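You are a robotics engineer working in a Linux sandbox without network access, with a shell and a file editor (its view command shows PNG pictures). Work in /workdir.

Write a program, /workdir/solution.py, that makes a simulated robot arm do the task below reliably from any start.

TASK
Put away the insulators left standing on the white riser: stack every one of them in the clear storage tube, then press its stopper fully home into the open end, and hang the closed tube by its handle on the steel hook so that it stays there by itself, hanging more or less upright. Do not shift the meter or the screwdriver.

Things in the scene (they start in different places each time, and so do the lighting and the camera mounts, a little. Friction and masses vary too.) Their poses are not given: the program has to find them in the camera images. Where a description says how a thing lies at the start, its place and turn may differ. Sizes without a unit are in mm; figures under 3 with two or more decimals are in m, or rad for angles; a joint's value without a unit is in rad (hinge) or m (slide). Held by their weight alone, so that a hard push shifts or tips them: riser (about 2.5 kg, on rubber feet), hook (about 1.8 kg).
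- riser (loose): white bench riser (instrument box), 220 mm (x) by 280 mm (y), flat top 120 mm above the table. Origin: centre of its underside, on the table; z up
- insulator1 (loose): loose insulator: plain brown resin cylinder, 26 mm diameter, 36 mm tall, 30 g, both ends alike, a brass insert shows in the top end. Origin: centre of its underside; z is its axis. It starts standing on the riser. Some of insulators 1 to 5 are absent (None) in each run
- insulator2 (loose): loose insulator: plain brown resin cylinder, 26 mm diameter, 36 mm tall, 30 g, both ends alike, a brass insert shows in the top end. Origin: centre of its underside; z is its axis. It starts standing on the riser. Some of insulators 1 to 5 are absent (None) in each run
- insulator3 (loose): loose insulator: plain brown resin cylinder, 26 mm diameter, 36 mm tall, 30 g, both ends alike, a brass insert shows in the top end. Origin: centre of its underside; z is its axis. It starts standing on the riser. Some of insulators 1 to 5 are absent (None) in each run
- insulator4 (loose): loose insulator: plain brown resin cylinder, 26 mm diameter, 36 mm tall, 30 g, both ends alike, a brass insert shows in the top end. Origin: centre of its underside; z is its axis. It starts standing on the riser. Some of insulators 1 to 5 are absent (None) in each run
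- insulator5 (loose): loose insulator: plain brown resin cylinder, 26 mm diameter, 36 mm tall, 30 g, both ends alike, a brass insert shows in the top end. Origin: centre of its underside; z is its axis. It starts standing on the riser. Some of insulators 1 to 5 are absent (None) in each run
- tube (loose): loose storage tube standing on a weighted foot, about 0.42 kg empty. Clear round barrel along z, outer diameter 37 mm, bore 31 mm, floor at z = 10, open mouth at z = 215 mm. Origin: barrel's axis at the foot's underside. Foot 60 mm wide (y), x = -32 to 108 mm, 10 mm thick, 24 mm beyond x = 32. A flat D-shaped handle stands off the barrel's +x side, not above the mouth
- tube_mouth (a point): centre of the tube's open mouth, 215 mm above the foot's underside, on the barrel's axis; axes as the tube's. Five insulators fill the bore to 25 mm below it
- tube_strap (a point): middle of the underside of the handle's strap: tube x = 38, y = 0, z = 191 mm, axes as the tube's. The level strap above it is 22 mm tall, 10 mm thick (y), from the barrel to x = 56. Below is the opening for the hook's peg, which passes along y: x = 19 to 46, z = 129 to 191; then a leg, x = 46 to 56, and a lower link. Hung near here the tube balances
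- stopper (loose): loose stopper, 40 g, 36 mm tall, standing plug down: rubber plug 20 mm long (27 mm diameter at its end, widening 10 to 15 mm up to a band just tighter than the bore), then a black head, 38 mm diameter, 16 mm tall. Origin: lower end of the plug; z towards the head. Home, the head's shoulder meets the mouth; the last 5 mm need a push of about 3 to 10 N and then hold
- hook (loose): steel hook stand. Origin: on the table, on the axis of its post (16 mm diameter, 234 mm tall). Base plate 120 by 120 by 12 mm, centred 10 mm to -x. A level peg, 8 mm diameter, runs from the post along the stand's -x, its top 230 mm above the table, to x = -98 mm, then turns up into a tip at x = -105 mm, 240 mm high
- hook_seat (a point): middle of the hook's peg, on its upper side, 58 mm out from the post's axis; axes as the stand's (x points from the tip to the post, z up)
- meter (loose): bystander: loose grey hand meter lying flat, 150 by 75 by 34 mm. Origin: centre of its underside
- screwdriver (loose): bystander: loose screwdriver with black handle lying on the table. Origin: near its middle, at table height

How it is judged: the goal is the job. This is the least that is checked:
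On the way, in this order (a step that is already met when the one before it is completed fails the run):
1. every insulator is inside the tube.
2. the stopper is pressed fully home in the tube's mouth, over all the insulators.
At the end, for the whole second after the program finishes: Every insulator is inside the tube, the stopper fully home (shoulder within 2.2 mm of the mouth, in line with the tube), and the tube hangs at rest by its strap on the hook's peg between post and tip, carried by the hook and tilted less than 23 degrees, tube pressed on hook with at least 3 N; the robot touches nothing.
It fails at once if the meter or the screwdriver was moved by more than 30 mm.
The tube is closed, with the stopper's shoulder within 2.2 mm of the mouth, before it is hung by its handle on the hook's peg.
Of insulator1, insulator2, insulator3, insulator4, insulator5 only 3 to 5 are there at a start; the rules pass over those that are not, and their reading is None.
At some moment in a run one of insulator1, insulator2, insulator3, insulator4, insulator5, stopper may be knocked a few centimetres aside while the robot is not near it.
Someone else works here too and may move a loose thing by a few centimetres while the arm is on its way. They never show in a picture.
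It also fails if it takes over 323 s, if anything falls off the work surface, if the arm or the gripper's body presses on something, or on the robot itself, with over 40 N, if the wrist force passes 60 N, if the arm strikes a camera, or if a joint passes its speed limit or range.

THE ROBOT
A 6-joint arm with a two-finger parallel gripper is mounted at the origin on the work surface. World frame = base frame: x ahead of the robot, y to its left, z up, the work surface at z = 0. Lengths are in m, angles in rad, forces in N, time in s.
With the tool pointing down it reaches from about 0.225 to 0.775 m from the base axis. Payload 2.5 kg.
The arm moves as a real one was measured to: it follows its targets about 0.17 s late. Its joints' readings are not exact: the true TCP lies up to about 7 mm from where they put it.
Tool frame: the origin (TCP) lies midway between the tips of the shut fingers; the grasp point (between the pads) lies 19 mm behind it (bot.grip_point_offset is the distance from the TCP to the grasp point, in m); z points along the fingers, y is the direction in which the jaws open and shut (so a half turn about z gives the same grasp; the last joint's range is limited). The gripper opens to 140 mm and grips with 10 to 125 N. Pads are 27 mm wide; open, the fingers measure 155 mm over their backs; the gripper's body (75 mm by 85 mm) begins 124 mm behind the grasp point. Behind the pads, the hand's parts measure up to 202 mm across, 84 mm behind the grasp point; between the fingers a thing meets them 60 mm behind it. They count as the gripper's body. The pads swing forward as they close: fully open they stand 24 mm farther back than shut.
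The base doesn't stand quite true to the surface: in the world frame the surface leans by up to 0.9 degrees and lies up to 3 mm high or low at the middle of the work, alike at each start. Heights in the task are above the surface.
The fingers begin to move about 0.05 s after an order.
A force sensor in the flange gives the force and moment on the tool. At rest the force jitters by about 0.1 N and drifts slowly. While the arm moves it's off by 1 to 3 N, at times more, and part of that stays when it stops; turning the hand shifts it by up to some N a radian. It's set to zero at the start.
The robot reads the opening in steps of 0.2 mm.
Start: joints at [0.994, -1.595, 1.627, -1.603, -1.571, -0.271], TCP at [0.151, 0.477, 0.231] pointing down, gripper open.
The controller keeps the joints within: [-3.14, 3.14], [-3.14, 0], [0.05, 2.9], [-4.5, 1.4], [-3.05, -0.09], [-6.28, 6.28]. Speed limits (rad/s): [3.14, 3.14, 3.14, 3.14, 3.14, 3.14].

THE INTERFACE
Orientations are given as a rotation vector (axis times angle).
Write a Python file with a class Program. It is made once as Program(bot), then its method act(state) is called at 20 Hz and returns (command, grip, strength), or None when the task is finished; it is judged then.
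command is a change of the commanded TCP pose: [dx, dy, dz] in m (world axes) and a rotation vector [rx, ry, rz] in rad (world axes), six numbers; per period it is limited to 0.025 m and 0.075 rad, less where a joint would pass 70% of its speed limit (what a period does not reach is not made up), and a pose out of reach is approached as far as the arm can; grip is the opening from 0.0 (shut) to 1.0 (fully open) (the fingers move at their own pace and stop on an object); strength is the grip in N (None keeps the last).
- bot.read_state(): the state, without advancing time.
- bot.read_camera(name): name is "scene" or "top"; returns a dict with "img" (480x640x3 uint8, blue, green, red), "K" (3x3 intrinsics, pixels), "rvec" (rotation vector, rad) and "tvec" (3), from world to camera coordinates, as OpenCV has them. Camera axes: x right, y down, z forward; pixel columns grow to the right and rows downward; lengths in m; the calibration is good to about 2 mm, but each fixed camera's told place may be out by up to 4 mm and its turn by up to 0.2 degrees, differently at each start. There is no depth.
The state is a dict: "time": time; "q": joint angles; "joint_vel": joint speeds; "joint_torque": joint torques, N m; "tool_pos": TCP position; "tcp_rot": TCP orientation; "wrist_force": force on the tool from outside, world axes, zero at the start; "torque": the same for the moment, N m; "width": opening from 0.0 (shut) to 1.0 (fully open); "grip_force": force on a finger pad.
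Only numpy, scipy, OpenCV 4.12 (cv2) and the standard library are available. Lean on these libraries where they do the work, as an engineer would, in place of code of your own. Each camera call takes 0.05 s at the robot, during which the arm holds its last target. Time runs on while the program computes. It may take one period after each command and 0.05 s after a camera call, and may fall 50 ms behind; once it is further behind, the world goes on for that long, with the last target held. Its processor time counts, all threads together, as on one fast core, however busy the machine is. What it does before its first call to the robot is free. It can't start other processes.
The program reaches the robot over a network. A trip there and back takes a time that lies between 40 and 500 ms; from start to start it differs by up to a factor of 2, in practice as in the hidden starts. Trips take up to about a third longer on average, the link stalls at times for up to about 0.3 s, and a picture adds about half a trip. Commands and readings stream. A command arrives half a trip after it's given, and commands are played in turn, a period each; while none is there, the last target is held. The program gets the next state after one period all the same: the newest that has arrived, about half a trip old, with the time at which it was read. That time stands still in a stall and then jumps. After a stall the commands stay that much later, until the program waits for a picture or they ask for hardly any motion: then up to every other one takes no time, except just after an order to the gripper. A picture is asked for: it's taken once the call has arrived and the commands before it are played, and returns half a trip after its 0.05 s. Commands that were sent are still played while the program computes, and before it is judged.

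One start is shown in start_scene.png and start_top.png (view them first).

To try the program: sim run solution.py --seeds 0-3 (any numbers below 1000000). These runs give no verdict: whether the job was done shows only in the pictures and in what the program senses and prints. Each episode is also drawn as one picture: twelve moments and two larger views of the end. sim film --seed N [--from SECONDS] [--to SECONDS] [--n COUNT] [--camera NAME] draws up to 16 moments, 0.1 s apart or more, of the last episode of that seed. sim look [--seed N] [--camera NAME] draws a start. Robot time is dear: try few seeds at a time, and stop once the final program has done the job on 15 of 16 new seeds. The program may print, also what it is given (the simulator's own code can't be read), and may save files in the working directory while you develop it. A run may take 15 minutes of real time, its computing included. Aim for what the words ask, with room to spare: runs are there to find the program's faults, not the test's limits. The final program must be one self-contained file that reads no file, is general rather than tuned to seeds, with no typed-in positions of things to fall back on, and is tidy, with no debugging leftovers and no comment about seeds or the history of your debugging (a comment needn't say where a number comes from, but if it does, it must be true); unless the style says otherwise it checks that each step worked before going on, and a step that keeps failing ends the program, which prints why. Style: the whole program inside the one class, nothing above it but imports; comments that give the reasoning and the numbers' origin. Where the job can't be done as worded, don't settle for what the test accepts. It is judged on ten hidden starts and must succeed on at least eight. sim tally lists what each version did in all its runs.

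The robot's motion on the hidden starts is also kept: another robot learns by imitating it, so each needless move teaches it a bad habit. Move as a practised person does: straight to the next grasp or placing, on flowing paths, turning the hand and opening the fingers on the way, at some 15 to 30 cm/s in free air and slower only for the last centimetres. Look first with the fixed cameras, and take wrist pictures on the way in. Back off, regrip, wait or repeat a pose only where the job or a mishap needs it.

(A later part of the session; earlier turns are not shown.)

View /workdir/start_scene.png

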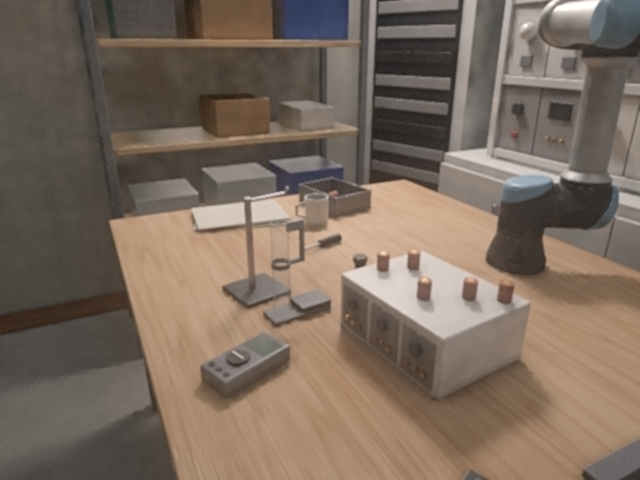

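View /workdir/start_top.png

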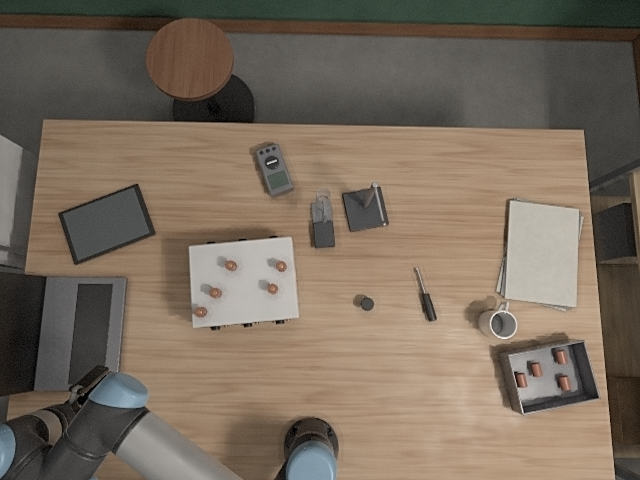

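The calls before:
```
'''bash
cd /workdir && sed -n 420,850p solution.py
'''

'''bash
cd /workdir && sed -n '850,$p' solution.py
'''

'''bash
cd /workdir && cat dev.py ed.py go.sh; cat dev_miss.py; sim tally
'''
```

```text
        thing as far off centre as the arm errs, which cancels if the yaw is kept until the tube.
        """
        sight = self.eyes["scene"] - self.place(self.tube)[:3]
        return self.nearest_yaw(np.arctan2(sight[1], sight[0]))

    def nearest_yaw(self, yaw, to=None):
        to = self.pose[3] if to is None else to
        return to + (yaw - to + np.pi / 2) % np.pi - np.pi / 2

    def grasp(self, thing, height, gap):
        """The grasp nearest to the facing yaw, upright if possible, that leaves the hand room."""
        point = self.place(thing)[:3] + [0, 0, height]
        turns = np.radians([0, 15, -15, 30, -30, 45, -45, 60, -60, 75, -75, 90])
        options = np.array([np.r_[point, self.facing_yaw() + turn, tilt]
                            for tilt in (0, 0.25, -0.25) for turn in turns])
        others = [other for other in self.standing() if other is not thing]
        room = self.clearance(options, self.hand_spheres(gap), others)
        if thing is self.stopper:
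            # Flat things on the table, such as the screwdriver, only matter to the finger tips.
            tips = point[:2] + np.array([self.rz(yaw)[:2, 1] * side * (gap / 2 + 0.004)
                                         for yaw in options[:, 3] for side in (-1, 1)])
            away = np.linalg.norm(self.clutter - point[:2], axis=1)
            clutter = self.clutter[(away > 0.03) & (away < 0.08)]
            near = np.linalg.norm(tips[:, None] - clutter, axis=2).min(1, initial=1)
            room = np.minimum(room, near.reshape(-1, 2).min(1) - 0.004)
        enough = 0.012 if thing is self.stopper else 0.006
        best = options[np.argmax(np.minimum(room, enough))]
        return self.aim(self.fixed([0, 0, 0]), point, *best[3:])

    def lower_onto(self, goal, thing):
        """Lower the open fingers around a thing, warily if it has not just been seen there."""
        start = self.pose.copy()
        lined_up = goal + [0, 0, start[2] - goal[2] - 0.018, 0, 0]
        if thing.in_place:
            landed = yield from self.feel([lined_up, goal], 0.08, 6.0)
        else:
            yield from self.move([lined_up], 0.08)
            yield from self.settle()
            landed = yield from self.feel([goal], 0.013, 3.0)
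        if landed:
            thing.in_place = False
            yield from self.move([start], 0.1)
            raise self.Mishap("a finger landed on something")

    def grip(self, thing, width, strength):
        # The fingers shut at 25 cm/s by themselves, which could topple a thing met off centre.
        self.strength = strength
        while self.gap > width - 0.012:
            self.gap -= 0.004
            yield self.command(self.pose)
        self.gap = 0.0
        for _ in range(20):
            yield self.command(self.pose)
            if self.state["grip_force"] > 0.5 * strength or self.width < width - 0.005:
                break
        if not -0.005 < self.width - width < 0.003:     # under load the reading is up to 3 mm low
            found, thing.in_place = self.width, False
            yield from self.release(width + 0.024)
            yield from self.move([self.pose + [0, 0, 0.045, 0, 0]], 0.1)
            raise self.Mishap("the fingers closed to %.0f mm on the %s" % (1000 * found, thing.kind))
        # The pads centre the thing between them; along and up them it stays where it stood.
        self.loosen(thing, [0.0004, 0.0004, 0.0002])
        R = self.rotation(self.pose)
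        nominal = self.fixed(R.T @ (self.place(thing)[:3] - self.pose[:3]))
        self.grip_offset = nominal + R.T @ (self.point(thing) - self.hand_point(self.pose, nominal))
        self.grip_offset[1] = 0
        self.held, thing.width = thing, width

    def release(self, gap, speed=0.1):
        self.gap = self.width
        while self.gap < gap:
            self.gap = min(gap, self.gap + speed * self.DT)
            yield self.command(self.pose)
        for _ in range(20):
            if self.width > gap - 0.010:
                self.held = None
                return
            yield self.command(self.pose)
        raise self.Failed("the fingers do not open")

    @staticmethod
    def pad_setback(gap):
        """The pads swing on 100 mm links: this curve has the task's 24 mm at 140 mm open."""
        return 0.1 * (0.99875 - np.sqrt(1 - (gap / 0.2 - 0.05) ** 2))

    def pad_shape(self, gap):
        """Each finger's tip, its thicker upper half and its knuckle, as read off the pictures."""
        inner, back = gap / 2, self.pad_setback(gap)
        parts = np.array([(0, 6.5, 0, 37), (0, 11.5, 37, 70.5), (4, 30, 70.5, 80)]) / 1000
        return np.array([(-0.0135, 0.0135, *sorted((side * (inner + y0), side * (inner + y1))),
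                          back + z0, back + z1, 0, 1) for y0, y1, z0, z1 in parts for side in (-1, 1)])

    def hand_spheres(self, gap):
        """Rows (x, y, z, radius) in the tool frame; sizes from the task and the pictures."""
        half = gap / 2
        rows = [(0, 0, -back, 0.044) for back in (0.18, 0.22, 0.26, 0.30, 0.345)]
        for side in -1, 1:
            rows += [(x, side * (half + 0.004), -back, 0.005)
                     for x in (-0.009, 0.009) for back in (0.005, 0.02, 0.035, 0.05)]
            rows += [(0, side * y, -back, 0.017) for y, back in
                     np.linspace((half + 0.016, 0.078), (0.050 + 0.15 * gap, 0.155), 5)]
            rows += [(0, side * 0.015, -0.16, 0.038), (0, side * 0.015, -0.12, 0.02)]
        return np.array(rows)

    def load_spheres(self):
        """The held thing as spheres in the tool frame."""
        if self.held is self.tube:
            rows = [(0, 0, z, 0.02) for z in np.linspace(0.03, 0.215, 9)]
            rows += [(x, 0, z, 0.008) for x in (0.03, 0.05) for z in np.linspace(0.125, 0.205, 6)]
            rows += [(x, y, 0.012, 0.013) for x in np.linspace(-0.023, 0.099, 6) for y in (-0.021, 0.021)]
            rows = np.array(rows)
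            rows[:, :3] = rows[:, :3] @ self.rz(self.tube.turn).T
        else:
            radius = self.held.width / 2
            rows = np.array([(0.7 * radius * np.cos(a), 0.7 * radius * np.sin(a), z, 0.005)
                             for a in np.arange(6) * np.pi / 3 for z in (0.005, 0.025)])
        upright = self.rotation([0, 0, 0, 0, self.pose[4]])
        rows[:, :3] = rows[:, :3] @ upright + self.grip_offset @ self.x
        return rows

    # ------------------------------------------------------------------ motion

    @staticmethod
    def rz(angle):
        c, s = np.cos(angle), np.sin(angle)
        return np.array([[c, -s, 0], [s, c, 0], [0, 0, 1]])

    @staticmethod
    def rotation(pose):
        angles = np.asarray(pose, float)[..., 3:5]
        return Rotation.from_euler("ZY", angles).as_matrix() * [1, -1, -1]

    def command(self, pose):
        position = self.lean @ pose[:3] + self.origin
        rotation = Rotation.from_matrix(self.lean @ self.rotation(pose))
        change = np.r_[position - self.sent[0], (rotation * self.sent[1].inv()).as_rotvec()]
        self.pose, self.sent = pose.copy(), (position, rotation)
        return change, max(self.gap, 0) / self.OPENING, self.strength

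    def wait(self, seconds):
        for _ in range(round(seconds / self.DT)):
            yield self.command(self.pose)

    def arrived(self):
        return np.linalg.norm(self.tcp - self.pose[:3]) < 0.002

    def settle(self):
        """Let the arm catch up; the reading is old, so the arm is by then closer than it says."""
        for _ in range(40):
            if self.arrived():
                return
            yield self.command(self.pose)
        raise self.Failed("the arm does not reach its target")

    def mean_wrench(self, count):
        return np.mean(list(self.wrench)[-count:], axis=0)

    @staticmethod
    def rounded(points, radius):
        """Evenly spaced samples of a polyline whose corners are cut by parabolas."""
        points = np.array(points)
        points = points[np.r_[True, np.linalg.norm(np.diff(points, axis=0), axis=1) > 1e-6]]
        pieces, t = [points[:1]], np.linspace(0, 1, 16)[:, None]
        for i in range(1, len(points) - 1):
            ends = []
            for j in i - 1, i + 1:
                leg = points[j] - points[i]
                share = 1 if j in (0, len(points) - 1) else 0.5
                ends.append(points[i] + leg * min(share, radius / np.linalg.norm(leg)))
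            pieces.append((1 - t) ** 2 * ends[0] + 2 * t * (1 - t) * points[i] + t ** 2 * ends[1])
        curve = np.vstack(pieces + [points[-1:]])
        s = np.r_[0, np.cumsum(np.linalg.norm(np.diff(curve, axis=0), axis=1))]
        return np.column_stack([np.interp(np.linspace(0, s[-1], 81), s, c) for c in curve.T])

    def path(self, corners, goal, radius=0.03, turning=(0, 1)):
        """From here round the corners to the goal, turning the hand over a share of the way."""
        xyz = self.rounded([self.pose[:3], *corners, goal[:3]], radius)
        u = np.interp(np.linspace(0, 1, len(xyz)), turning, (0, 1))[:, None]
        return np.c_[xyz, self.pose[3:] + (goal - self.pose)[3:] * u * u * (3 - 2 * u)]

    def steps(self, path):
        """A path's steps in metres, with turning weighted so that it keeps within its own rate."""
        return np.diff(path, axis=0) * ([1] * 3 + [self.SPEED / self.TURN_RATE] * 2)

    def timed(self, path, speed):
        """One pose per period, within the speed and the acceleration, from rest to rest."""
        steps = self.steps(path)
        ds = np.linalg.norm(steps, axis=1) + 1e-9
        bend = np.linalg.norm(np.diff(steps / ds[:, None], axis=0), axis=1) / ds[1:]
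        limit = np.r_[0, np.minimum(speed ** 2, 1.5 * self.ACCEL / (bend + 1e-9)), 0]
        s = np.r_[0, np.cumsum(ds)]
        v = np.sqrt((limit + 2 * self.ACCEL * np.abs(s[:, None] - s)).min(1))
        t = np.r_[0, np.cumsum(2 * ds / (v[1:] + v[:-1]))]
        ticks = np.linspace(0, t[-1], int(np.ceil(t[-1] / self.DT)) + 1)
        poses = np.column_stack([np.interp(ticks, t, c) for c in path.T])
        return uniform_filter1d(np.vstack([poses, poses[-1]]), 3, axis=0, mode="nearest", origin=-1)[:-1]

    def move(self, poses, speed):
        for pose in self.timed(self.path([p[:3] for p in poses[:-1]], poses[-1]), speed):
            yield self.command(pose)

    def feel(self, poses, speed, limit, free=None):
        """Move until the force differs from `free` by `limit`; returns whether it did."""
        ticks = deque(self.timed(self.path([p[:3] for p in poses[:-1]], poses[-1]), speed))
        free = self.mean_wrench(4)[:3] if free is None else free
        first_lead = np.linalg.norm(self.pose[:3] - self.tcp)
        for _ in range(len(ticks) + 60):
            lead = self.pose[:3] - self.tcp
            if np.linalg.norm(self.wrench[-1][:3] - free) > limit:
                # The target runs ahead of the arm: take most of that lead back.
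                yield self.command(self.pose - np.r_[0.6 * lead, 0, 0])
                return True
            if not ticks and self.arrived():
                return False
            # The lead is usually 0.3 s of travel. When the link stalls, don't push on blindly.
            blind = np.linalg.norm(lead) > max(0.42 * speed, first_lead, 0.003)
            yield self.command(ticks.popleft() if ticks and not blind else self.pose)
        raise self.Failed("the arm does not reach its target")

    def follow(self, path, speed, gap=None):
        """Run a path through free air, setting the fingers on the way."""
        ticks, first_gap = self.timed(path, speed), self.gap
        for i, pose in enumerate(ticks):
            # The sensor's own error is a few N and changes slowly; a jump of 12 N is a collision.
            if np.linalg.norm((self.wrench[-1] - self.wrench[0])[:3]) > 12 and i >= self.wrench.maxlen:
                yield from self.move([ticks[i - self.wrench.maxlen]], self.SPEED)
                raise self.Mishap("the hand bumped into something")
            if gap is not None:
                self.gap = np.interp(i / len(ticks), (0.4, 0.8), (first_gap, gap))
            yield self.command(pose)

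    def travel(self, goal, gap=None):
        """Go in one arc to a pose that is to be left and reached along the vertical."""
        options = [([self.pose[:3] + [0, 0, up], goal[:3] + [0, 0, down]], goal, radius, (0.1, 0.85))
                   for up, down, radius in itertools.product(
                       *self.arc_heights(goal), (0.1, 0.03))]
        widest = self.held.width if self.held else max(self.gap, gap or 0)
        yield from self.follow(self.best_path(options, widest), self.SPEED, gap)

    def arc_heights(self, goal):
        """Heights above the start and above the goal that an arc's corners may have."""
        if np.linalg.norm((goal - self.pose)[:2]) < 0.012:
            return [0], [0]
        level = max(goal[2], self.pose[2])
        return [[h for h in (0.015, 0.06) if z + h < level] + [level - z + h for h in (0.015, 0.04, 0.08)]
                for z in (self.pose[2], goal[2])]

    def best_path(self, options, gap):
        """The shortest of the paths that keep 12 mm clear, or else the one that comes nearest."""
        spheres = self.hand_spheres(gap)
        if self.held:
            spheres = np.vstack([spheres, self.load_spheres()])
        things = self.standing()

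        def length(option):
            corners, goal = option[:2]
            legs = np.diff([self.pose[:3], *corners, goal[:3]], axis=0)
            return (np.linalg.norm(legs, axis=1).sum() + 0.1 * abs(goal[3] - self.pose[3])
                    - 0.2 * option[2])

        best, best_spare = None, -np.inf
        for option in sorted(options, key=length):
            path = self.path(*option)
            probes = path[::3]
            room = self.clearance(np.vstack([probes, path[-1]]), spheres, things)
            # The ends are as close to things as they must be; the room has to grow from there.
            needed = np.minimum.reduce([np.full(len(probes), 0.012)] + [
                room[i] - 0.002 + 0.15 * np.linalg.norm(probes[:, :2] - path[i, :2], axis=1)
                for i in (0, -1)])
            spare = (room[:-1] - needed).min()
            if spare > best_spare:
                best, best_spare = path, spare
            if spare >= 0:
                break
        return best

    def clearance(self, poses, spheres, things):
        """For each hand pose, the least distance from the spheres to the things."""
        centres = spheres[:, :3] @ self.rotation(poses).transpose(0, 2, 1) + poses[:, None, :3]
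        least = np.full(centres.shape[:2], np.inf)
        for thing in things:
            pose, rows = self.place(thing), self.shapes[thing.kind]
            if thing is self.tube and self.closed:
                rows = np.vstack([rows, self.shapes["stopper"][0] + np.array([0, 0, 0, 0, 1, 1, 0, 0])
                                  * (self.MOUTH - self.PLUG)])
            x, y, z = np.moveaxis((centres - pose[:3]) @ self.rz(pose[3]), -1, 0)
            for x0, x1, y0, y1, z0, z1, radius, _ in rows:
                beside = np.hypot(x - np.clip(x, x0, x1), y - np.clip(y, y0, y1)) - radius
                over = np.maximum(z0 - z, z - z1)
                inside = np.minimum(np.maximum(beside, over), 0)
                least = np.minimum(least, np.hypot(beside.clip(0), over.clip(0)) + inside)
        return (least - spheres[:, 3]).min(1)

    # ------------------------------------------------------------------ the arm and the filter

    def links(self, q, tool_length):
        """The frames of the base and the six links, the last one moved out to the TCP."""
        frame = np.eye(4)
        frame[:3, :3], frame[:3, 3] = self.lean.T @ self.rz(np.pi), -self.lean.T @ self.origin
        frames = [frame]
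        for angle, (d, a, alpha) in zip(q, self.DH):
            c, s, ca, sa = np.cos(angle), np.sin(angle), np.cos(alpha), np.sin(alpha)
            frames.append(frames[-1] @ [[c, -s * ca, s * sa, a * c], [s, c * ca, -c * sa, a * s],
                                        [0, sa, ca, d], [0, 0, 0, 1]])
        frames[-1][:3, 3] += tool_length * frames[-1][:3, 2]
        return np.array(frames)

    def links_at(self, pose):
        """The links' frames with the hand at a pose (the last joint's angle does not matter)."""
        q, pointing = self.state["q"].copy(), self.rotation(pose)[:, 2]
        for _ in range(12):
            frames = self.links(q, self.tool_length)
            error = np.r_[pose[:3] - frames[6, :3, 3], np.cross(frames[6, :3, 2], pointing)]
            if np.linalg.norm(error) < 0.005:
                break
            axes = frames[:6, :3, 2]
            jacobian = np.c_[np.cross(axes, frames[6, :3, 3] - frames[:6, :3, 3]), axes].T
            q += np.linalg.solve(jacobian, error).clip(-0.4, 0.4)
        return frames

    # A point that depends on the filter's state x is kept as a matrix A; its estimate is A @ x.

    def fixed(self, point):
        A = np.zeros((3, self.SIZE))
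        A[:, 0] = point
        return A

    def point(self, thing):
        return np.eye(self.SIZE)[thing.slot]

    def hand_point(self, pose, local):
        """Where a point of the tool frame truly is when the arm reads `pose`."""
        frames = self.links_at(pose)
        A = self.rotation(pose) @ local + self.fixed(pose[:3])
        A[:, self.JOINTS] += np.cross(frames[:6, :3, 2], A @ self.x - frames[:6, :3, 3]).T
        A[:, self.ARM] += np.eye(3)
        return A

    def aim(self, local, point, yaw, tilt):
        """The pose to command so that a point of the tool frame truly comes to `point`."""
        pose = np.r_[point, yaw, tilt]
        pose[:3] -= self.rotation(pose) @ local @ self.x
        pose[:3] -= self.hand_point(pose, local) @ self.x - point
        return pose

    def apparent(self, view, A):
        """Where a point seems to be for a camera that is not quite where it is said to be."""
        A, i = A.copy(), self.CAMERA[view.name]
        A[:, i + 3:i + 6] += np.cross(np.eye(3), A @ self.x - view.eye).T
        A[:, i:i + 3] += np.eye(3)
        return A

    def update(self, view, A, seen, noise):
        """Kalman step on the two directions across the camera's line of sight."""
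        across = self.across(view, seen)
        H = across @ self.apparent(view, A)
        # A fit more than three spreads from what was expected has likely caught the wrong edge.
        surprise = np.abs(across @ seen - H @ self.x)
        odd = surprise > 3 * np.sqrt(np.diag(H @ self.P @ H.T) + np.square(noise))
        self.correct(H, across @ seen, noise + odd * surprise)

    def correct(self, H, measured, noise):
        gain = self.P @ H.T @ np.linalg.inv(H @ self.P @ H.T + np.eye(len(H)) * np.square(noise))
        self.x = self.x + gain @ (measured - H @ self.x)
        self.P = self.P - gain @ H @ self.P

    @staticmethod
    def across(view, point):
        sight = (point - view.eye) / np.linalg.norm(point - view.eye)
        right = np.cross(view.R[1], sight)
        right /= np.linalg.norm(right)
        return np.array([right, np.cross(sight, right)])

    def new_thing(self, kind, number):
        first = self.FIRST_THING + 3 * number
        return SimpleNamespace(kind=kind, slot=slice(first, first + 3), yaw=0.0, seen={},
                               in_place=True)

    def place(self, thing):
        return np.r_[self.x[thing.slot], thing.yaw]

    def loosen(self, thing, spread):
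        self.P[thing.slot, thing.slot] += np.diag(np.square(spread))

    def stands(self, thing):
        return thing is not self.held and not (thing is self.stopper and self.closed)

    def standing(self):
        """The things found so far that stand about, neither in the hand nor in the tube."""
        things = [self.riser, self.tube, self.hook, self.stopper, *self.insulators]
        return [thing for thing in things if self.stands(thing) and thing.seen]

    # ------------------------------------------------------------------ fitting wire models

    def picture(self, name):
        shot = self.bot.read_camera(name)
        R = cv2.Rodrigues(shot["rvec"])[0]
        t, R = R @ self.origin + shot["tvec"], R @ self.lean
        image = shot["img"].astype(np.float32)
        # Colour counts threefold against brightness, as things change it and shadows don't.
        vivid = cv2.transform(image, 3 * np.eye(3) - 2 / 3)
        view = SimpleNamespace(
            name=name, image=image, K=shot["K"], R=R, t=t, eye=-R.T @ t,
            gradient=[cv2.Scharr(vivid, -1, *order, scale=1 / 32) for order in ((1, 0), (0, 1))])
        self.eyes[name] = view.eye
        return view

    def robot_spheres(self, pose):
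        """Arm and hand as spheres in the surface frame, to know what they hide."""
        joints = self.links_at(pose)[1:6, :3, 3]
        arm = np.vstack([np.linspace(a, b, n) for a, b, n in zip(joints, joints[1:], (9, 9, 4, 3))])
        hand = self.hand_spheres(self.width)
        hand[:, :3] = hand[:, :3] @ self.rotation(pose).T + pose[:3]
        hand[:, 3] += 0.005     # it may not quite have arrived
        return np.vstack([np.c_[arm, np.full(len(arm), 0.062)], hand])

    @staticmethod
    def project(view, points):
        pixels = points @ (view.K @ view.R).T + view.K @ view.t
        return (pixels[..., :2] / pixels[..., 2:]).astype(np.float32)

    @staticmethod
    def blocked(points, eye, rows, grow):
        """Whether a shape lies between each point and the eye (in its own frame)."""
        widen = np.outer(rows[:, 6] * 0.7, [1, 1, 0]) + grow
        ray = (eye - points)[:, None] + 1e-12
        a = (rows[:, 0:6:2] - widen - points[:, None]) / ray
        b = (rows[:, 1:6:2] + widen - points[:, None]) / ray
        return (np.minimum(a, b).max(2).clip(0) < np.maximum(a, b).min(2)).any(1)

    def wires(self, rows, eye):
```

```text
    def wires(self, rows, eye):
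        """Short pieces (n, 2, 3) of the edges that a shape shows to an eye in its own frame."""
        lines, pieces = [], []
        for x0, x1, y0, y1, z0, z1, radius, opaque in rows:
            if radius == 0:
                # A box gives its outline: the edges between a face that is seen and one that isn't.
                bounds = np.array([(x0, x1), (y0, y1), (z0, z1)])
                facing = (eye[:, None] - bounds) * [-1, 1] > 0
                for (a, b), i, j in itertools.product(((0, 1), (0, 2), (1, 2)), (0, 1), (0, 1)):
                    if facing[a, i] != facing[b, j]:
                        line = bounds.T.copy()
                        line[:, a], line[:, b] = bounds[a, i], bounds[b, j]
                        lines.append(line)
            elif x0 < x1:
                axis = np.array([[x0, y0, z0 + radius], [x1, y1, z0 + radius]])
                out = np.cross(axis[1] - axis[0], eye - axis[0])
                lines += [axis + side * radius * out / np.linalg.norm(out) for side in (-1, 1)]
            else:
                angles = np.arctan2(eye[1], eye[0]) + np.linspace(-0.5, 1.5, 13) * np.pi
                ring = radius * np.c_[np.cos(angles), np.sin(angles), 0 * angles]
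                lines += [ring[i] + [[x0, y0, z0], [x0, y0, z1]] for i in (0, 6)]
                chords = np.stack([ring[:-1], ring[1:]], 1) * 1.025   # a chord cuts inside its arc
                pieces += [chords[6 * int(opaque):] + [x0, y0, z1], chords[:6] + [x0, y0, z0]]
        for a, b in lines:
            length = np.linalg.norm(b - a)
            count = int(np.clip(round(length / 0.012), 1, 14))
            points = a + (b - a) * (np.arange(count + 1) / count)[:, None]
            pieces.append(np.stack([points[:-1], points[1:]], 1))
        pieces = np.concatenate(pieces)
        return pieces[~self.blocked(pieces.mean(1), eye, rows[rows[:, 7] > 0], -0.0003)]

    def hidden(self, eye, points, thing=None, robot=None, others=True):
        """Which points the other things, or the robot's spheres, hide from an eye."""
        hidden = np.zeros(len(points), bool)
        for other in self.standing() if others else []:
            above = other is self.riser and points[:, 2].min() > self.RISER_TOP - 0.015
            if other is not thing and not above:
                at = self.place(other)
                R = self.rz(at[3])
                hidden |= self.blocked((points - at[:3]) @ R, (eye - at[:3]) @ R,
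                                       self.shapes[other.kind], 0.003)
        if robot is not None:
            rays, centres = points - eye, robot[:, :3] - eye
            reach = np.linalg.norm(rays, axis=1)[:, None]
            along = (rays / reach) @ centres.T
            off = (centres ** 2).sum(1) - along ** 2
            hidden |= ((off < (robot[:, 3] + 0.005) ** 2) & (along < reach)).any(1)
        return hidden

    def visible(self, view, rows, pose, thing=None, robot=True):
        """A shape's wires that nothing else hides, and the share of them that this is."""
        R = self.rz(pose[3])
        wires = self.wires(rows, (view.eye - pose[:3]) @ R)
        hidden = self.hidden(view.eye, wires.mean(1) @ R.T + pose[:3], thing, self.robot if robot else None)
        return wires[~hidden], 1 - hidden.mean()

    def outline(self, view, wires, pose):
        """The wires' ends in the picture."""
        return self.project(view, wires @ self.rz(pose[3]).T + pose[:3])

    def slopes(self, view, ends, offsets=(0,)):
        """The colour's slope across and along each wire, for each sideways offset in pixels."""
        run = ends[:, 1] - ends[:, 0]
        normal = run[:, ::-1] * [1, -1] / (np.linalg.norm(run, axis=1)[:, None] + 1e-9)
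        spots = ends[:, 0] + run * np.array([1, 3, 5])[:, None, None] / 6
        spots = (spots[:, :, None] + normal[:, None] * np.array(offsets)[:, None]).astype(np.float32)
        gx, gy = (sum(cv2.remap(g, spot, None, cv2.INTER_CUBIC) for spot in spots) / 3
                  for g in view.gradient)
        u, v = normal.T[:, :, None, None].astype(np.float32)
        return gx * u + gy * v, gx * v - gy * u

    def contrast(self, view, ends, offsets=(0,)):
        """Edge strength; it saturates, so that many faint edges (the barrel's) outvote a bold one."""
        across, along = (np.linalg.norm(slope, axis=2) for slope in self.slopes(view, ends, offsets))
        return np.log1p(np.maximum(across - along, 0) / 8)

    def fit(self, view, wires, pose, reach, turn=0.0, rounds=3):
        """Slide a wire model across the line of sight, and turn it, to where it fits best.

        Each wire's edge strength is read once along its normal, and a whole grid of small moves
        is scored from those profiles. Every round searches a finer grid about the last best.
        """
        middle = self.rz(pose[3]) @ wires.mean((0, 1))
        axes = np.c_[self.across(view, pose[:3]), [0, 0]] * reach
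        counts = [max(4, int(reach / 0.0015))] * 2
        if turn:
            axes = np.vstack([axes, np.array([middle[1], -middle[0], 0, 1]) * turn])
            counts.append(4)
        for _ in range(rounds):
            ends = self.outline(view, wires, pose)
            run = ends[:, 1] - ends[:, 0]
            length = np.linalg.norm(run, axis=1) + 1e-9
            normal = run[:, ::-1] * [1, -1] / length[:, None]
            rates = np.array([((self.outline(view, wires, pose + axis) - ends).mean(1) * normal).sum(1)
                               for axis in axes])
            span = np.abs(rates).sum(0).max() + 1e-3
            profiles = self.contrast(view, ends, np.linspace(-span, span, 49))
            profiles = (profiles * (length / length.sum())[:, None]).astype(np.float32)
            moves = np.stack(np.meshgrid(*[np.linspace(-1, 1, 2 * n + 1) for n in counts]), -1)
            moves = moves.reshape(-1, len(axes))
            columns = (moves @ rates * (24 / span) + 24).astype(np.float32)
            rows = np.broadcast_to(np.arange(len(wires), dtype=np.float32), columns.shape).copy()
            scores = cv2.remap(profiles, columns, rows, cv2.INTER_LINEAR).sum(1)
            pose = pose + moves[scores.argmax()] @ axes
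            axes, counts = axes * (1.5 / np.array(counts))[:, None], [4] * len(axes)
        return pose, scores.max()

    def fit_silhouette(self, view, rows, pose, turns):
        """Refine a pose in the top picture, where shadows lie close beside the true edges.

        Red minus blue, less a share of the brightness, is level on sunlit and shaded wood alike.
        The camera blurs it by about 1.6 pixels, so a silhouette blurred as much is fitted to it.
        """
        angles = np.arange(16) * np.pi / 8
        solids = [np.array([(x + r * np.cos(a), y + r * np.sin(a), z) for x in {x0, x1}
                            for y in {y0, y1} for z in (z0, z1) for a in (angles if r else [0])])
                  for x0, x1, y0, y1, z0, z1, r, _ in rows]
        pixels = self.outline(view, np.vstack(solids), pose)
        low, high = (pixels.min(0).astype(int) - 7).clip(0), pixels.max(0).astype(int) + 8
        patch = view.image[low[1]:high[1], low[0]:high[0]]
        height, width = patch.shape[:2]
        light = cv2.GaussianBlur(cv2.cvtColor(patch, cv2.COLOR_BGR2GRAY), (0, 0), 1.6)
        tint = (patch[..., 2] - patch[..., 0] - 0.15 * light).ravel()
        # Four coverages: of the first solid, the second, the other opaque ones, the clear ones.
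        layers = [(solid, min(i, 2) * turns if row[7] else 3)
                  for i, (solid, row) in enumerate(zip(solids, rows))]
        layers.sort(key=lambda layer: layer[1] != 3)

        def cover(pose):
            canvas = np.zeros((4 * height, 4 * width, 4), np.uint8)
            for solid, channel in layers:
                corners = (self.outline(view, solid, pose) - low) * 4 + 1.5
                hull = cv2.convexHull(np.round(corners * 16).astype(np.int32))
                cv2.fillConvexPoly(canvas, hull, (255 * np.eye(4)[channel]).tolist(), shift=4)
            small = cv2.resize(canvas, (width, height), interpolation=cv2.INTER_AREA)
            return cv2.GaussianBlur(small.astype(np.float32) / 255, (0, 0), 1.6).reshape(-1, 4)

        axes = np.vstack([np.c_[self.across(view, pose[:3]), [0, 0]] * 0.001, [0, 0, 0, 0.02]])[:2 + turns]
        changes = np.array([cover(pose + axis) - cover(pose - axis) for axis in axes]) / 2
        ground = np.c_[np.ones(len(tint)), np.indices((height, width)).reshape(2, -1).T / 50]
        weight = np.ones(len(tint))
        for _ in range(5):
            covered = cover(pose)
            near = covered.sum(1) > 0.01
            basis, w = np.c_[covered, ground][near], weight[near]
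            levels = np.linalg.lstsq(basis * w[:, None], tint[near] * w, rcond=None)[0]
            misfit = tint[near] - basis @ levels
            w = weight[near] = 1 / np.hypot(1, misfit / 2)
            basis = np.c_[(changes[:, near] @ levels[:4]).T, basis]
            pose = pose + np.linalg.lstsq(basis * w[:, None], misfit * w, rcond=None)[0][:len(axes)] @ axes
        return pose

    def sight(self, view, rows, A, yaw, noise, thing=None):
        """Fit a shape's wires near where the filter expects them, and tell the filter."""
        seems = self.apparent(view, A)
        pose = np.r_[seems @ self.x, yaw]
        wires, share = self.visible(view, rows, pose, thing, robot=thing is not None)
        if share < 0.35:
            return None
        H = self.across(view, pose[:3]) @ seems
        reach = np.clip(3 * np.sqrt(np.diag(H @ self.P @ H.T).max()), 0.004, 0.014 if thing is self.riser else 0.007)
        pose = self.fit(view, wires, pose, reach)[0]
        self.update(view, A, pose[:3], np.array(noise) / np.sqrt(share))
        return pose

    def sight_hand(self, scene):
        pads = self.hand_point(self.pose, self.fixed([0, 0, 0]))
        self.sight(scene, self.pad_shape(self.width), pads, self.pose[3], 0.0008)
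        self.hand_seen = True

    def sight_load(self, scene):
        """Measure the held thing. The pads are fitted with it, lest their edges pass for its own."""
        x, _, z = self.grip_offset @ self.x
        pads = self.pad_shape(self.held.width) + [-x, -x, 0, 0, z, z, 0, 0]
        rows = np.vstack([self.shapes[self.held.kind]] + [pads] * int(self.pose[4] == 0))
        # The black stopper often has a dark background, and is then hard to make out.
        noise = (0.0015, 0.003) if self.held is self.stopper else (0.0005, 0.001)
        self.sight(scene, rows, self.hand_point(self.pose, self.grip_offset), self.pose[3], noise)

    def register(self, thing, pose, top=None):
        """Put a thing into the filter afresh, from a rough pose; the top picture refines it."""
        self.x[thing.slot], thing.yaw, thing.seen, thing.in_place = pose[:3], pose[3], {}, True
        self.P[thing.slot], self.P[:, thing.slot] = 0, 0
        self.loosen(thing, [0.02, 0.02, 0.0004])
        if top:
            rows, pose = self.shapes[thing.kind], self.seeming(top, pose)
            if thing is self.riser:
                pose = self.fit(top, self.visible(top, rows, pose, thing)[0], pose, 0.003, 0.02)[0]
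            else:
                pose = self.fit_silhouette(top, rows, pose, thing.kind in ("tube", "hook"))
            thing.yaw = pose[3]
            self.update(top, self.point(thing), pose[:3], {"riser": 0.002, "insulator": 0.0005}.get(thing.kind, 0.0009))
            self.remember(thing, top, pose)

    def seeming(self, view, pose):
        return np.r_[self.apparent(view, self.fixed(pose[:3])) @ self.x, pose[3]]

    def remember(self, thing, view, pose):
        """Keep how a thing's edges look, to tell later whether it is still there."""
        wires = self.visible(view, self.shapes[thing.kind], pose, thing)[0]
        ends = self.outline(view, wires, pose)
        thing.seen[view.name] = SimpleNamespace(
            points=wires.mean(1) @ self.rz(pose[3]).T + pose[:3], ends=ends,
            slopes=self.slopes(view, ends)[0][:, 0], weights=self.contrast(view, ends)[:, 0])

    def measure(self, thing, scene):
        # Heights in the picture are the less sure: a shadow may lie along the lower edge.
        noise = {"insulator": (0.0005, 0.0008), "tube": (0.0005, 0.0012)}.get(thing.kind, (0.0012, 0.0025))
        pose = self.sight(scene, self.shapes[thing.kind], self.point(thing), thing.yaw, noise, thing)
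        if pose is not None:
            self.remember(thing, scene, pose)

    # ------------------------------------------------------------------ finding things

    def survey(self):
        """Find everything, with the arm out of the way."""
        top, scene = self.picture("top"), self.picture("scene")
        self.robot = self.robot_spheres(self.pose)
        self.insulators = []
        wanted = [thing for thing in (self.riser, self.hook, self.tube, self.stopper)
                  if self.stands(thing) and (thing.in_place is False or not self.unmoved(thing, top))]
        for thing in wanted:
            thing.seen = {}
        # The riser comes first: it can't be mistaken, and it ties the two cameras together.
        if self.riser in wanted:
            self.find(self.riser, top, scene)

        spots = self.brown_spots(top)
        self.total = self.total or len(spots)
        in_hand = self.held is not None and self.held.kind == "insulator"
        if not 3 <= self.total <= 5 or len(spots) + self.stowed + in_hand != self.total:
            raise self.Failed("%d insulators stand on the riser and %d are stowed, which does not "
                              "add up" % (len(spots), self.stowed))
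        free = [self.new_thing("insulator", number) for number in range(4, 10)]
        free = [thing for thing in free if not (in_hand and thing.slot == self.held.slot)]
        for thing, spot in zip(free, spots):
            self.insulators.append(thing)
            self.register(thing, spot, top)
        for thing in self.insulators:
            self.measure(thing, scene)

        for thing in wanted:
            if thing is not self.riser:
                self.find(thing, top, scene)

    def find(self, thing, top, scene):
        """Search the top picture for a thing, then measure it in both."""
        if thing.kind == "insulator":
            others = [self.place(other) for other in self.insulators if other is not thing]
            spots = [spot for spot in self.brown_spots(top)
                     if all(np.linalg.norm(spot - other) > 0.015 for other in others)]
            pose = min(spots, key=lambda spot: np.linalg.norm(spot - self.place(thing)), default=None)
        elif thing is self.stopper:
            pose = self.dark_disc(top)
        else:
            pose = self.best_guess(thing, top, scene)
        if pose is None:
            raise self.Mishap("the %s is not to be seen" % thing.kind)
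        self.register(thing, pose, top)
        self.measure(thing, scene)

    def plan(self, view, height, cell):
        """The picture laid out on a level plane; columns run along x and rows along y."""
        x, y = np.meshgrid(np.arange(*self.AREA[:2], cell), np.arange(*self.AREA[2:], cell))
        pixels = self.project(view, np.stack([x, y, np.full_like(x, height)], -1))
        return cv2.remap(view.image, pixels, None, cv2.INTER_LINEAR)

    @staticmethod
    def warmth(image):
        """Red over blue as a share of the brightness, which a shadow leaves much as it is."""
        return (image[..., 2] - image[..., 0]) / (image.sum(-1) + 20)

    def not_wood(self, plan):
        """From 0 to 1: how much greyer a spot is than the table, which fills most of the plan."""
        warmth = self.warmth(plan)
        return ((0.8 - warmth / np.median(warmth)) / 0.3).clip(0, 1)

    def match(self, mask, cell, half, radius, period, count):
        """The best poses for an outline that is filled in the mask and has a free border."""
        size = int((np.hypot(*half) + radius + 0.016) / cell)
        grid = np.stack(np.meshgrid(*[np.arange(-size, size + 1) * cell] * 2), -1)
        angles = np.arange(0, period, np.pi / 20)
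        kernels = []
        for angle in angles:
            out = np.linalg.norm((np.abs(grid @ self.rz(angle)[:2, :2]) - half).clip(0), axis=-1) - radius
            inside, border = out <= 0, (out > 0.002) & (out < 0.016)
            kernels.append(inside / inside.sum() - border / border.sum())
        scores = fftconvolve(np.float32([mask]), np.float32(kernels), axes=(1, 2))[:, size:-size, size:-size]
        best, poses = scores.max(0), []
        for _ in range(count):
            row, column = np.unravel_index(best.argmax(), best.shape)
            angle = angles[scores[:, row, column].argmax()]
            poses.append(np.array([self.AREA[0] + column * cell, self.AREA[2] + row * cell, 0, angle]))
            cv2.circle(best, (int(column), int(row)), int(0.035 / cell), -1, -1)
        return poses

    def best_guess(self, thing, top, scene):
        """Match the footprint of riser, tube or hook; the wires then settle which way it faces."""
        rows = self.shapes[thing.kind]
        middle, half = rows[0, :2].mean(), (rows[0, 1:4:2] - rows[0, 0:4:2]) / 2
        if thing is self.riser:
            cell, turns, plan = 0.009, [0], self.plan(top, self.RISER_TOP, 0.009)
            mask = self.not_wood(plan) * (plan[..., 0] > 1.1 * np.median(plan[..., 0]))
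        else:
            cell, turns = 0.006, np.arange(0, 4, 1 if thing is self.hook else 2) * np.pi / 2
            mask = self.not_wood(self.plan(top, 0.015, cell))
        best, best_score = None, 0.5
        period = np.pi / 2 if thing is self.hook else np.pi
        for found, turn in itertools.product(self.match(mask, cell, half, 0, period, 2), turns):
            pose = found + np.r_[self.rz(found[3] + turn) @ [-middle, 0, 0], turn]
            wires, share = self.visible(top, rows, pose, thing)
            if share < 0.7:
                continue
            pose, score = self.fit(top, wires, pose, cell, 0.1, rounds=2)
            pose = self.on_level(top, pose, 0)
            if thing is not self.riser:
                seems = self.seeming(scene, pose)
                wires, share = self.visible(scene, rows, seems, thing)
                score += self.fit(scene, wires, seems, 0.005, rounds=1)[1] if share > 0.2 else 0
            if score > best_score:
                best, best_score = pose, score
        return best

    def on_level(self, view, pose, height):
        """The true pose, standing at a given height, of a thing that seems to be at `pose`."""
        point = 2 * pose[:3] - self.apparent(view, self.fixed(pose[:3])) @ self.x
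        ray = point - view.eye
        return np.r_[point + ray * (height - point[2]) / ray[2], pose[3]]

    def dark_disc(self, top):
        """The stopper's head is the one dark disc with an edge all the way round."""
        cell = 0.003
        # The table's colour bleeds into so small a thing, so being dark counts as well.
        plan = self.plan(top, 0.03, cell)
        light = plan.sum(-1)
        mask = np.maximum(self.not_wood(plan), ((0.65 - light / np.median(light)) / 0.15).clip(0, 1))
        angles = np.linspace(0, 2 * np.pi, 13)
        rim = np.c_[0.019 * np.cos(angles), 0.019 * np.sin(angles), np.full(13, 0.032)]
        wires = np.stack([rim[:-1], rim[1:]], 1)
        best, best_score = None, 0.5
        for guess in self.match(mask, cell, (0, 0), 0.019, 0.1, 8):
            pose = self.fit(top, wires, guess, 0.004, rounds=2)[0]
            score = np.percentile(self.contrast(top, self.outline(top, wires, pose)), 20)
            if score > best_score:
                best, best_score = self.on_level(top, pose, 0), score
        self.clutter = np.argwhere(mask > 0.8)[:, ::-1] * cell + self.AREA[::2]
        return best

    def brown_spots(self, top):
        """Poses of the insulators on the riser's white top; the tray's are not part of the job."""
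        cell, riser = 0.003, self.place(self.riser) + [0, 0, self.RISER_TOP, 0]
        warmth = self.warmth(self.plan(top, self.RISER_TOP, cell))
        centre = self.seeming(top, riser)
        corners = np.array([[-1, -1], [1, -1], [1, 1], [-1, 1]]) * [0.104, 0.134]
        corners = corners @ self.rz(riser[3])[:2, :2].T + centre[:2]
        outline = np.round((corners - self.AREA[::2]) / cell).astype(np.int32)
        on_riser = cv2.fillConvexPoly(np.zeros(warmth.shape, np.uint8), outline, 1) > 0
        brown = (warmth > np.median(warmth[on_riser]) + 0.07) & on_riser
        brown = cv2.morphologyEx(brown.astype(np.uint8), cv2.MORPH_OPEN, np.ones((5, 5)))
        _, _, stats, centres = cv2.connectedComponentsWithStats(brown)
        spots = centres[1:] * cell + self.AREA[::2]
        # A spot is the middle of an outline, which lies half way up the insulator.
        middle = self.INSULATOR / 2
        return [self.on_level(top, np.r_[spot, self.RISER_TOP, 0], self.RISER_TOP + middle)
                - [0, 0, middle, 0] for spot in spots]

    # ------------------------------------------------------------------ keeping track

    def look(self, target, *others):
        """See whether things still stand where they did, and follow those that don't.

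        The scene camera comes first, as the arm hides much from the top one; that is only asked
        when there is a doubt it can settle, because every picture makes the arm wait. Each thing's
        `in_place` is left True, False (moved, and not found yet) or None (hidden).
        """
        scene, top = self.picture("scene"), None
        self.robot = self.robot_spheres(self.pose)
        for thing in [self.riser] + [thing for thing in (target, *others) if thing is not self.riser]:
            verdict = self.unmoved(thing, scene)
            if not (verdict and "top" in thing.seen) and self.in_top_view(thing, self.robot):
                top = top or self.picture("top")
                if not self.unmoved(thing, top):
                    self.find(thing, top, scene)
                verdict = True
            elif verdict is False and thing.kind in ("insulator", "tube"):
                verdict = self.search(thing, scene)
            thing.in_place = verdict if verdict is not None else thing.in_place and None
        self.check_in_place(self.riser)
        self.check_in_place(target)
        return scene

    def in_top_view(self, thing, robot):
        """Whether the robot leaves the top camera a clear view of a thing's surroundings."""
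        rows = self.shapes[thing.kind]
        x = np.linspace(rows[:, 0].min() - 0.04, rows[:, 1].max() + 0.04, 3)
        y = np.linspace(rows[:, 2].min() - 0.04, rows[:, 3].max() + 0.04, 3)
        points = np.array(list(itertools.product(x, y, [rows[0, 5]])))
        pose = self.place(thing)
        return not self.hidden(self.eyes["top"], points @ self.rz(pose[3]).T + pose[:3], robot=robot,
                               others=False).any()

    def search(self, thing, scene):
        """Follow a thing that was slid aside, by the scene picture alone; returns whether it could."""
        memory, place = thing.seen["scene"], self.place(thing)[:3]
        best = np.argsort(-memory.weights)[:40]
        origin = self.project(scene, memory.points)
        others = [self.place(other)[:3] for other in self.insulators if other is not thing]

        def moved(shifts, wires):
            offsets = self.project(scene, memory.points[wires] + shifts[:, None]) - origin[wires]
            return memory.ends[wires] + offsets[:, :, None]

        shift = np.zeros(3)
        for reach, step, wires in (0.072, 0.004, best), (0.004, 0.0005, slice(None)):
            steps = np.arange(-reach, reach + step / 2, step)
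            shifts = shift + np.array(list(itertools.product(steps, steps, [0])))
            for other in others:
                shifts = shifts[np.linalg.norm(place + shifts - other, axis=1) > 0.02]
            ends = moved(shifts, wires)
            now = np.concatenate([self.slopes(scene, part.reshape(-1, 2, 2))[0]
                                  for part in np.array_split(ends, 4)]).reshape(len(shifts), -1, 3)
            scores = np.average(self.alike(memory.slopes[wires], now), 1, memory.weights[wires])
            shift = shifts[scores.argmax()]
        self.search_score = scores.max()
        if scores.max() < 0.5:
            return False
        # Good to about 0.6 mm in the picture, which is some 2 mm along the line of sight.
        self.x[thing.slot] += shift
        spread = 0.0006 * np.linalg.pinv(self.across(scene, place) * [1, 1, 0])
        self.P[thing.slot, thing.slot] += spread @ spread.T
        memory.ends, memory.slopes = ends[scores.argmax()], now[scores.argmax()]
        memory.points += shift
        thing.seen = {"scene": memory}
        return True

    @staticmethod
    def alike(then, now):
        """From 0 to 1: how well two colour slopes agree in sign, hue and size."""
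        return ((then * now).sum(-1) / (np.maximum((then ** 2).sum(-1), (now ** 2).sum(-1)) + 1)).clip(0)

    def unmoved(self, thing, view):
        """Whether a thing's edges still look as they did; None if this view can't tell."""
        memory = thing.seen.get(view.name)
        if memory is None:
            return None
        shown = ~self.hidden(view.eye, memory.points, thing, self.robot)
        weights = memory.weights * shown
        if weights.sum() < 0.3 * memory.weights.sum():
            return None
        now = self.slopes(view, memory.ends)[0][:, 0]
        alike = self.alike(memory.slopes, now)
        # A move along the line of sight leaves a slim thing's upright edges in place, so they are
        # judged apart from the others.
        du, dv = np.abs(memory.ends[:, 1] - memory.ends[:, 0]).T
        upright = (du < 0.5 * dv) & (thing is not self.riser)
        groups = weights * upright, weights * ~upright
        self.likeness = min(alike @ group / group.sum() for group in groups if group.sum() > 0.2 * weights.sum())
        if self.likeness < 0.35:
            return False
        memory.slopes[shown] = now[shown]   # the tube's looks change as it fills
        return True
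```

```text
import sys,os,time,pickle,traceback; sys.path.insert(0,'/workdir')
import numpy as np
import solution
np.set_printoptions(precision=1,suppress=True,linewidth=200)
class Rec:
    def __init__(s,bot,p): s.bot=bot; s.p=p; s.ev=[]; s.k=0
    def read_state(s): r=s.bot.read_state(); s.ev.append(('rs',r)); return r
    def read_camera(s,n): r=s.bot.read_camera(n); s.k+=1; (s.ev if s.k<55 else []).append(('cam',n,r,s.p.pose.copy(),s.p.state['time'])); return r
class Program(solution.Program):
    V=1
    def __init__(s,bot):
        s.id='%06d'%(time.time_ns()//1000%1000000); s.rec=Rec(bot,s); s.lines=[]; print('id',s.id); super().__init__(s.rec)
    def say(s,*a,v=1):
        t=' '.join(['%.2f'%s.state['time']]+[str(x) for x in a]); s.lines.append(t)
        if v<1: print(t)
    def act(s,st):
        s.rec.ev.append(('st',st,s.pose.copy(),s.gap)); t=time.process_time()
        try: r=super().act(st)
        except Exception: print(traceback.format_exc()); r=None
        t=time.process_time()-t
        if t>.06: s.say('cpu %.2f'%t)
        if r is None and not getattr(s,'replay',0): s.rec.ev.append(('x',s.x,s.P))
        if r is None and not getattr(s,'replay',0): os.makedirs('/workdir/runs',exist_ok=True); pickle.dump((s.rec.ev,s.lines),open('/workdir/runs/%s.pkl'%s.id,'wb'))
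        return r
    def update(s,view,A,seen,noise):
        if view.name=='scene': s.say('  inn',sys._getframe(2).f_code.co_name,getattr(sys._getframe(1).f_locals.get('thing'),'kind',''),s.across(view,seen)@(seen-s.apparent(view,A)@s.x)*1e3)
        super().update(view,A,seen,noise)
    def unmoved(s,t,v):
        r=super().unmoved(t,v)
        if r is not None:
            q=s.likeness
            if q<.55: s.say('  ratio',t.kind,v.name,'%.2f'%q)
        if not r: s.say('unmoved',t.kind,v.name,r,v=r is None)
        return r
    def feel(s,*a,**k):
        r=yield from super().feel(*a,**k); s.say('feel',sys._getframe(1).f_code.co_name,r,s.tcp*1e3); return r
    def pass_rim(s,shift,*d):
        o=s.off_mouth(s.pose)[:2]; sd=np.sqrt(np.linalg.eigvalsh(o@s.P@o.T))*1e3
        r=yield from super().pass_rim(shift,*d); s.say('rim',s.held.kind,'shift',shift[:2]*1e3,'sd',sd,'push',r,v=r is None and not shift.any()); return r
    def grip(s,t,*a):
        yield from super().grip(t,*a); s.say('grip',t.kind,'w %.1f'%(s.width*1e3),s.grip_offset@s.x*1e3,'yaw',np.degrees(s.pose[3:]),'face %.0f'%np.degrees(s.facing_yaw()))
    def press_home(s):
        seat=s.place(s.tube)[:3]+[0,0,s.MOUTH-s.PLUG]; h=s.aim(s.grip_offset,seat,*s.pose[3:])[2]; p=s.pose.copy()
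        yield from super().press_home(); s.say('pressed: short %.1f'%((s.tcp[2]-h)*1e3),'moved',(s.pose-p)[:2]*1e3)
    def check_stack(s,v):
        for k in 0,1:
            s.stowed+=k; s.redness=None; super().check_stack(v); s.stowed-=k
            if s.redness is not None: s.say('stack','empty' if k else 'full',s.stowed+k,'%.3f'%(s.redness2))
    def search(s,t,v):
        a=s.place(t); r=super().search(t,v); s.say('search',t.kind,r,'%.2f'%s.search_score,(s.place(t)-a)[:2]*1e3,v=0); return r
    def find(s,t,*v):
        a=s.place(t); super().find(t,*v)
        if a[0]: s.say('find',t.kind,(s.place(t)-a)[:2]*1e3,'%.1f'%np.degrees(s.place(t)[3]-a[3]),v=0)
    def check_hanging(s,h):
        s.rec.ev.append(('hung',h))
        t=s.state['time']; yield from super().check_hanging(h); s.say('hang score %.2f waited %.1f'%(s.hang_score,s.state['time']-t),v=0)
import re
def sub(name,new,fn='solution.py'):
    s=open(fn).read()
    m=re.search(r'^(    @staticmethod\n)?    def %s\(.*?(?=^    (def |@|# -----|# A point)|\Z)'%name,s,re.S|re.M)
    assert m,name
    open(fn,'w').write(s[:m.start()]+(new.strip('\n')+'\n\n' if new else '')+s[m.end():])
def rep(a,b,fn='solution.py'):
    s=open(fn).read(); assert s.count(a)==1,(s.count(a),a); open(fn,'w').write(s.replace(a,b))
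sim run ${2:-dev.py} --seeds $1 | grep -v "met the rim\|drawn" > out.txt; cat out.txt; cat out.txt >> all.txt
for r in $(grep -o "id [0-9]*" out.txt | cut -c4-); do echo == $r; python3 show.py $r | grep -E "sight_|measure tube|ratio|stack|pressed|grip|cpu 0.[2-9]" | sed 's/ inn sight_//; s/insulator/ins/' | tr -s ' ' | tr '\n' '|'; python3 sw.py $r; done
import sys; sys.path.insert(0,'/workdir')
import dev,numpy as np
class Program(dev.Program):
    k=0; last=None
    def sight_load(s,v):
        super().sight_load(v)
        if s.held is not s.last:
            s.last=s.held; a=s.pose[3]+np.pi*s.k; s.k+=1
            d=np.array([np.cos(a),np.sin(a),0])*[.004,.0045,.0065,.0035,.005,.004][s.k-1 if s.held is not s.stopper else 5]; s.grip_offset[:,0]-=s.rotation(s.pose).T@d; s.say('BIAS',d*1e3,v=0)
    def release(s,gap,speed=.1):
        if s.held is s.tube and s.x[s.tube.slot][0]>.55:
            s.say('slow',v=0); s.gap=s.width
            while s.gap<.0115: s.gap+=.0001; yield s.command(s.pose)
        yield from super().release(gap,speed)
version 1, probe.py: 24 runs, on seeds 0-23; peak wrist force 0 N, highest fall 0 mm
version 2, ex1.py: 1 runs, on seeds 9; peak wrist force 1 N, highest fall 0 mm
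version 3, dev.py: 1 runs, on seeds 9; peak wrist force 20 N, highest fall 159 mm
version 4, dev_miss.py: 2 runs, on seeds 1-2; peak wrist force 30 N, highest fall 137 mm
version 5, dev_miss.py: 2 runs, on seeds 1-2; peak wrist force 34 N, highest fall 130 mm
version 6, dev_miss.py: 2 runs, on seeds 1-2; peak wrist force 28 N, highest fall 152 mm
version 7, dev_miss.py: 1 runs, on seeds 1; peak wrist force 25 N, highest fall 165 mm
version 8, dev.py: 4 runs, on seeds 30-33; peak wrist force 56 N, highest fall 160 mm
version 9, dev.py: 4 runs, on seeds 30,32,34-35; peak wrist force 29 N, highest fall 164 mm
The program as it stands hasn't run.
```

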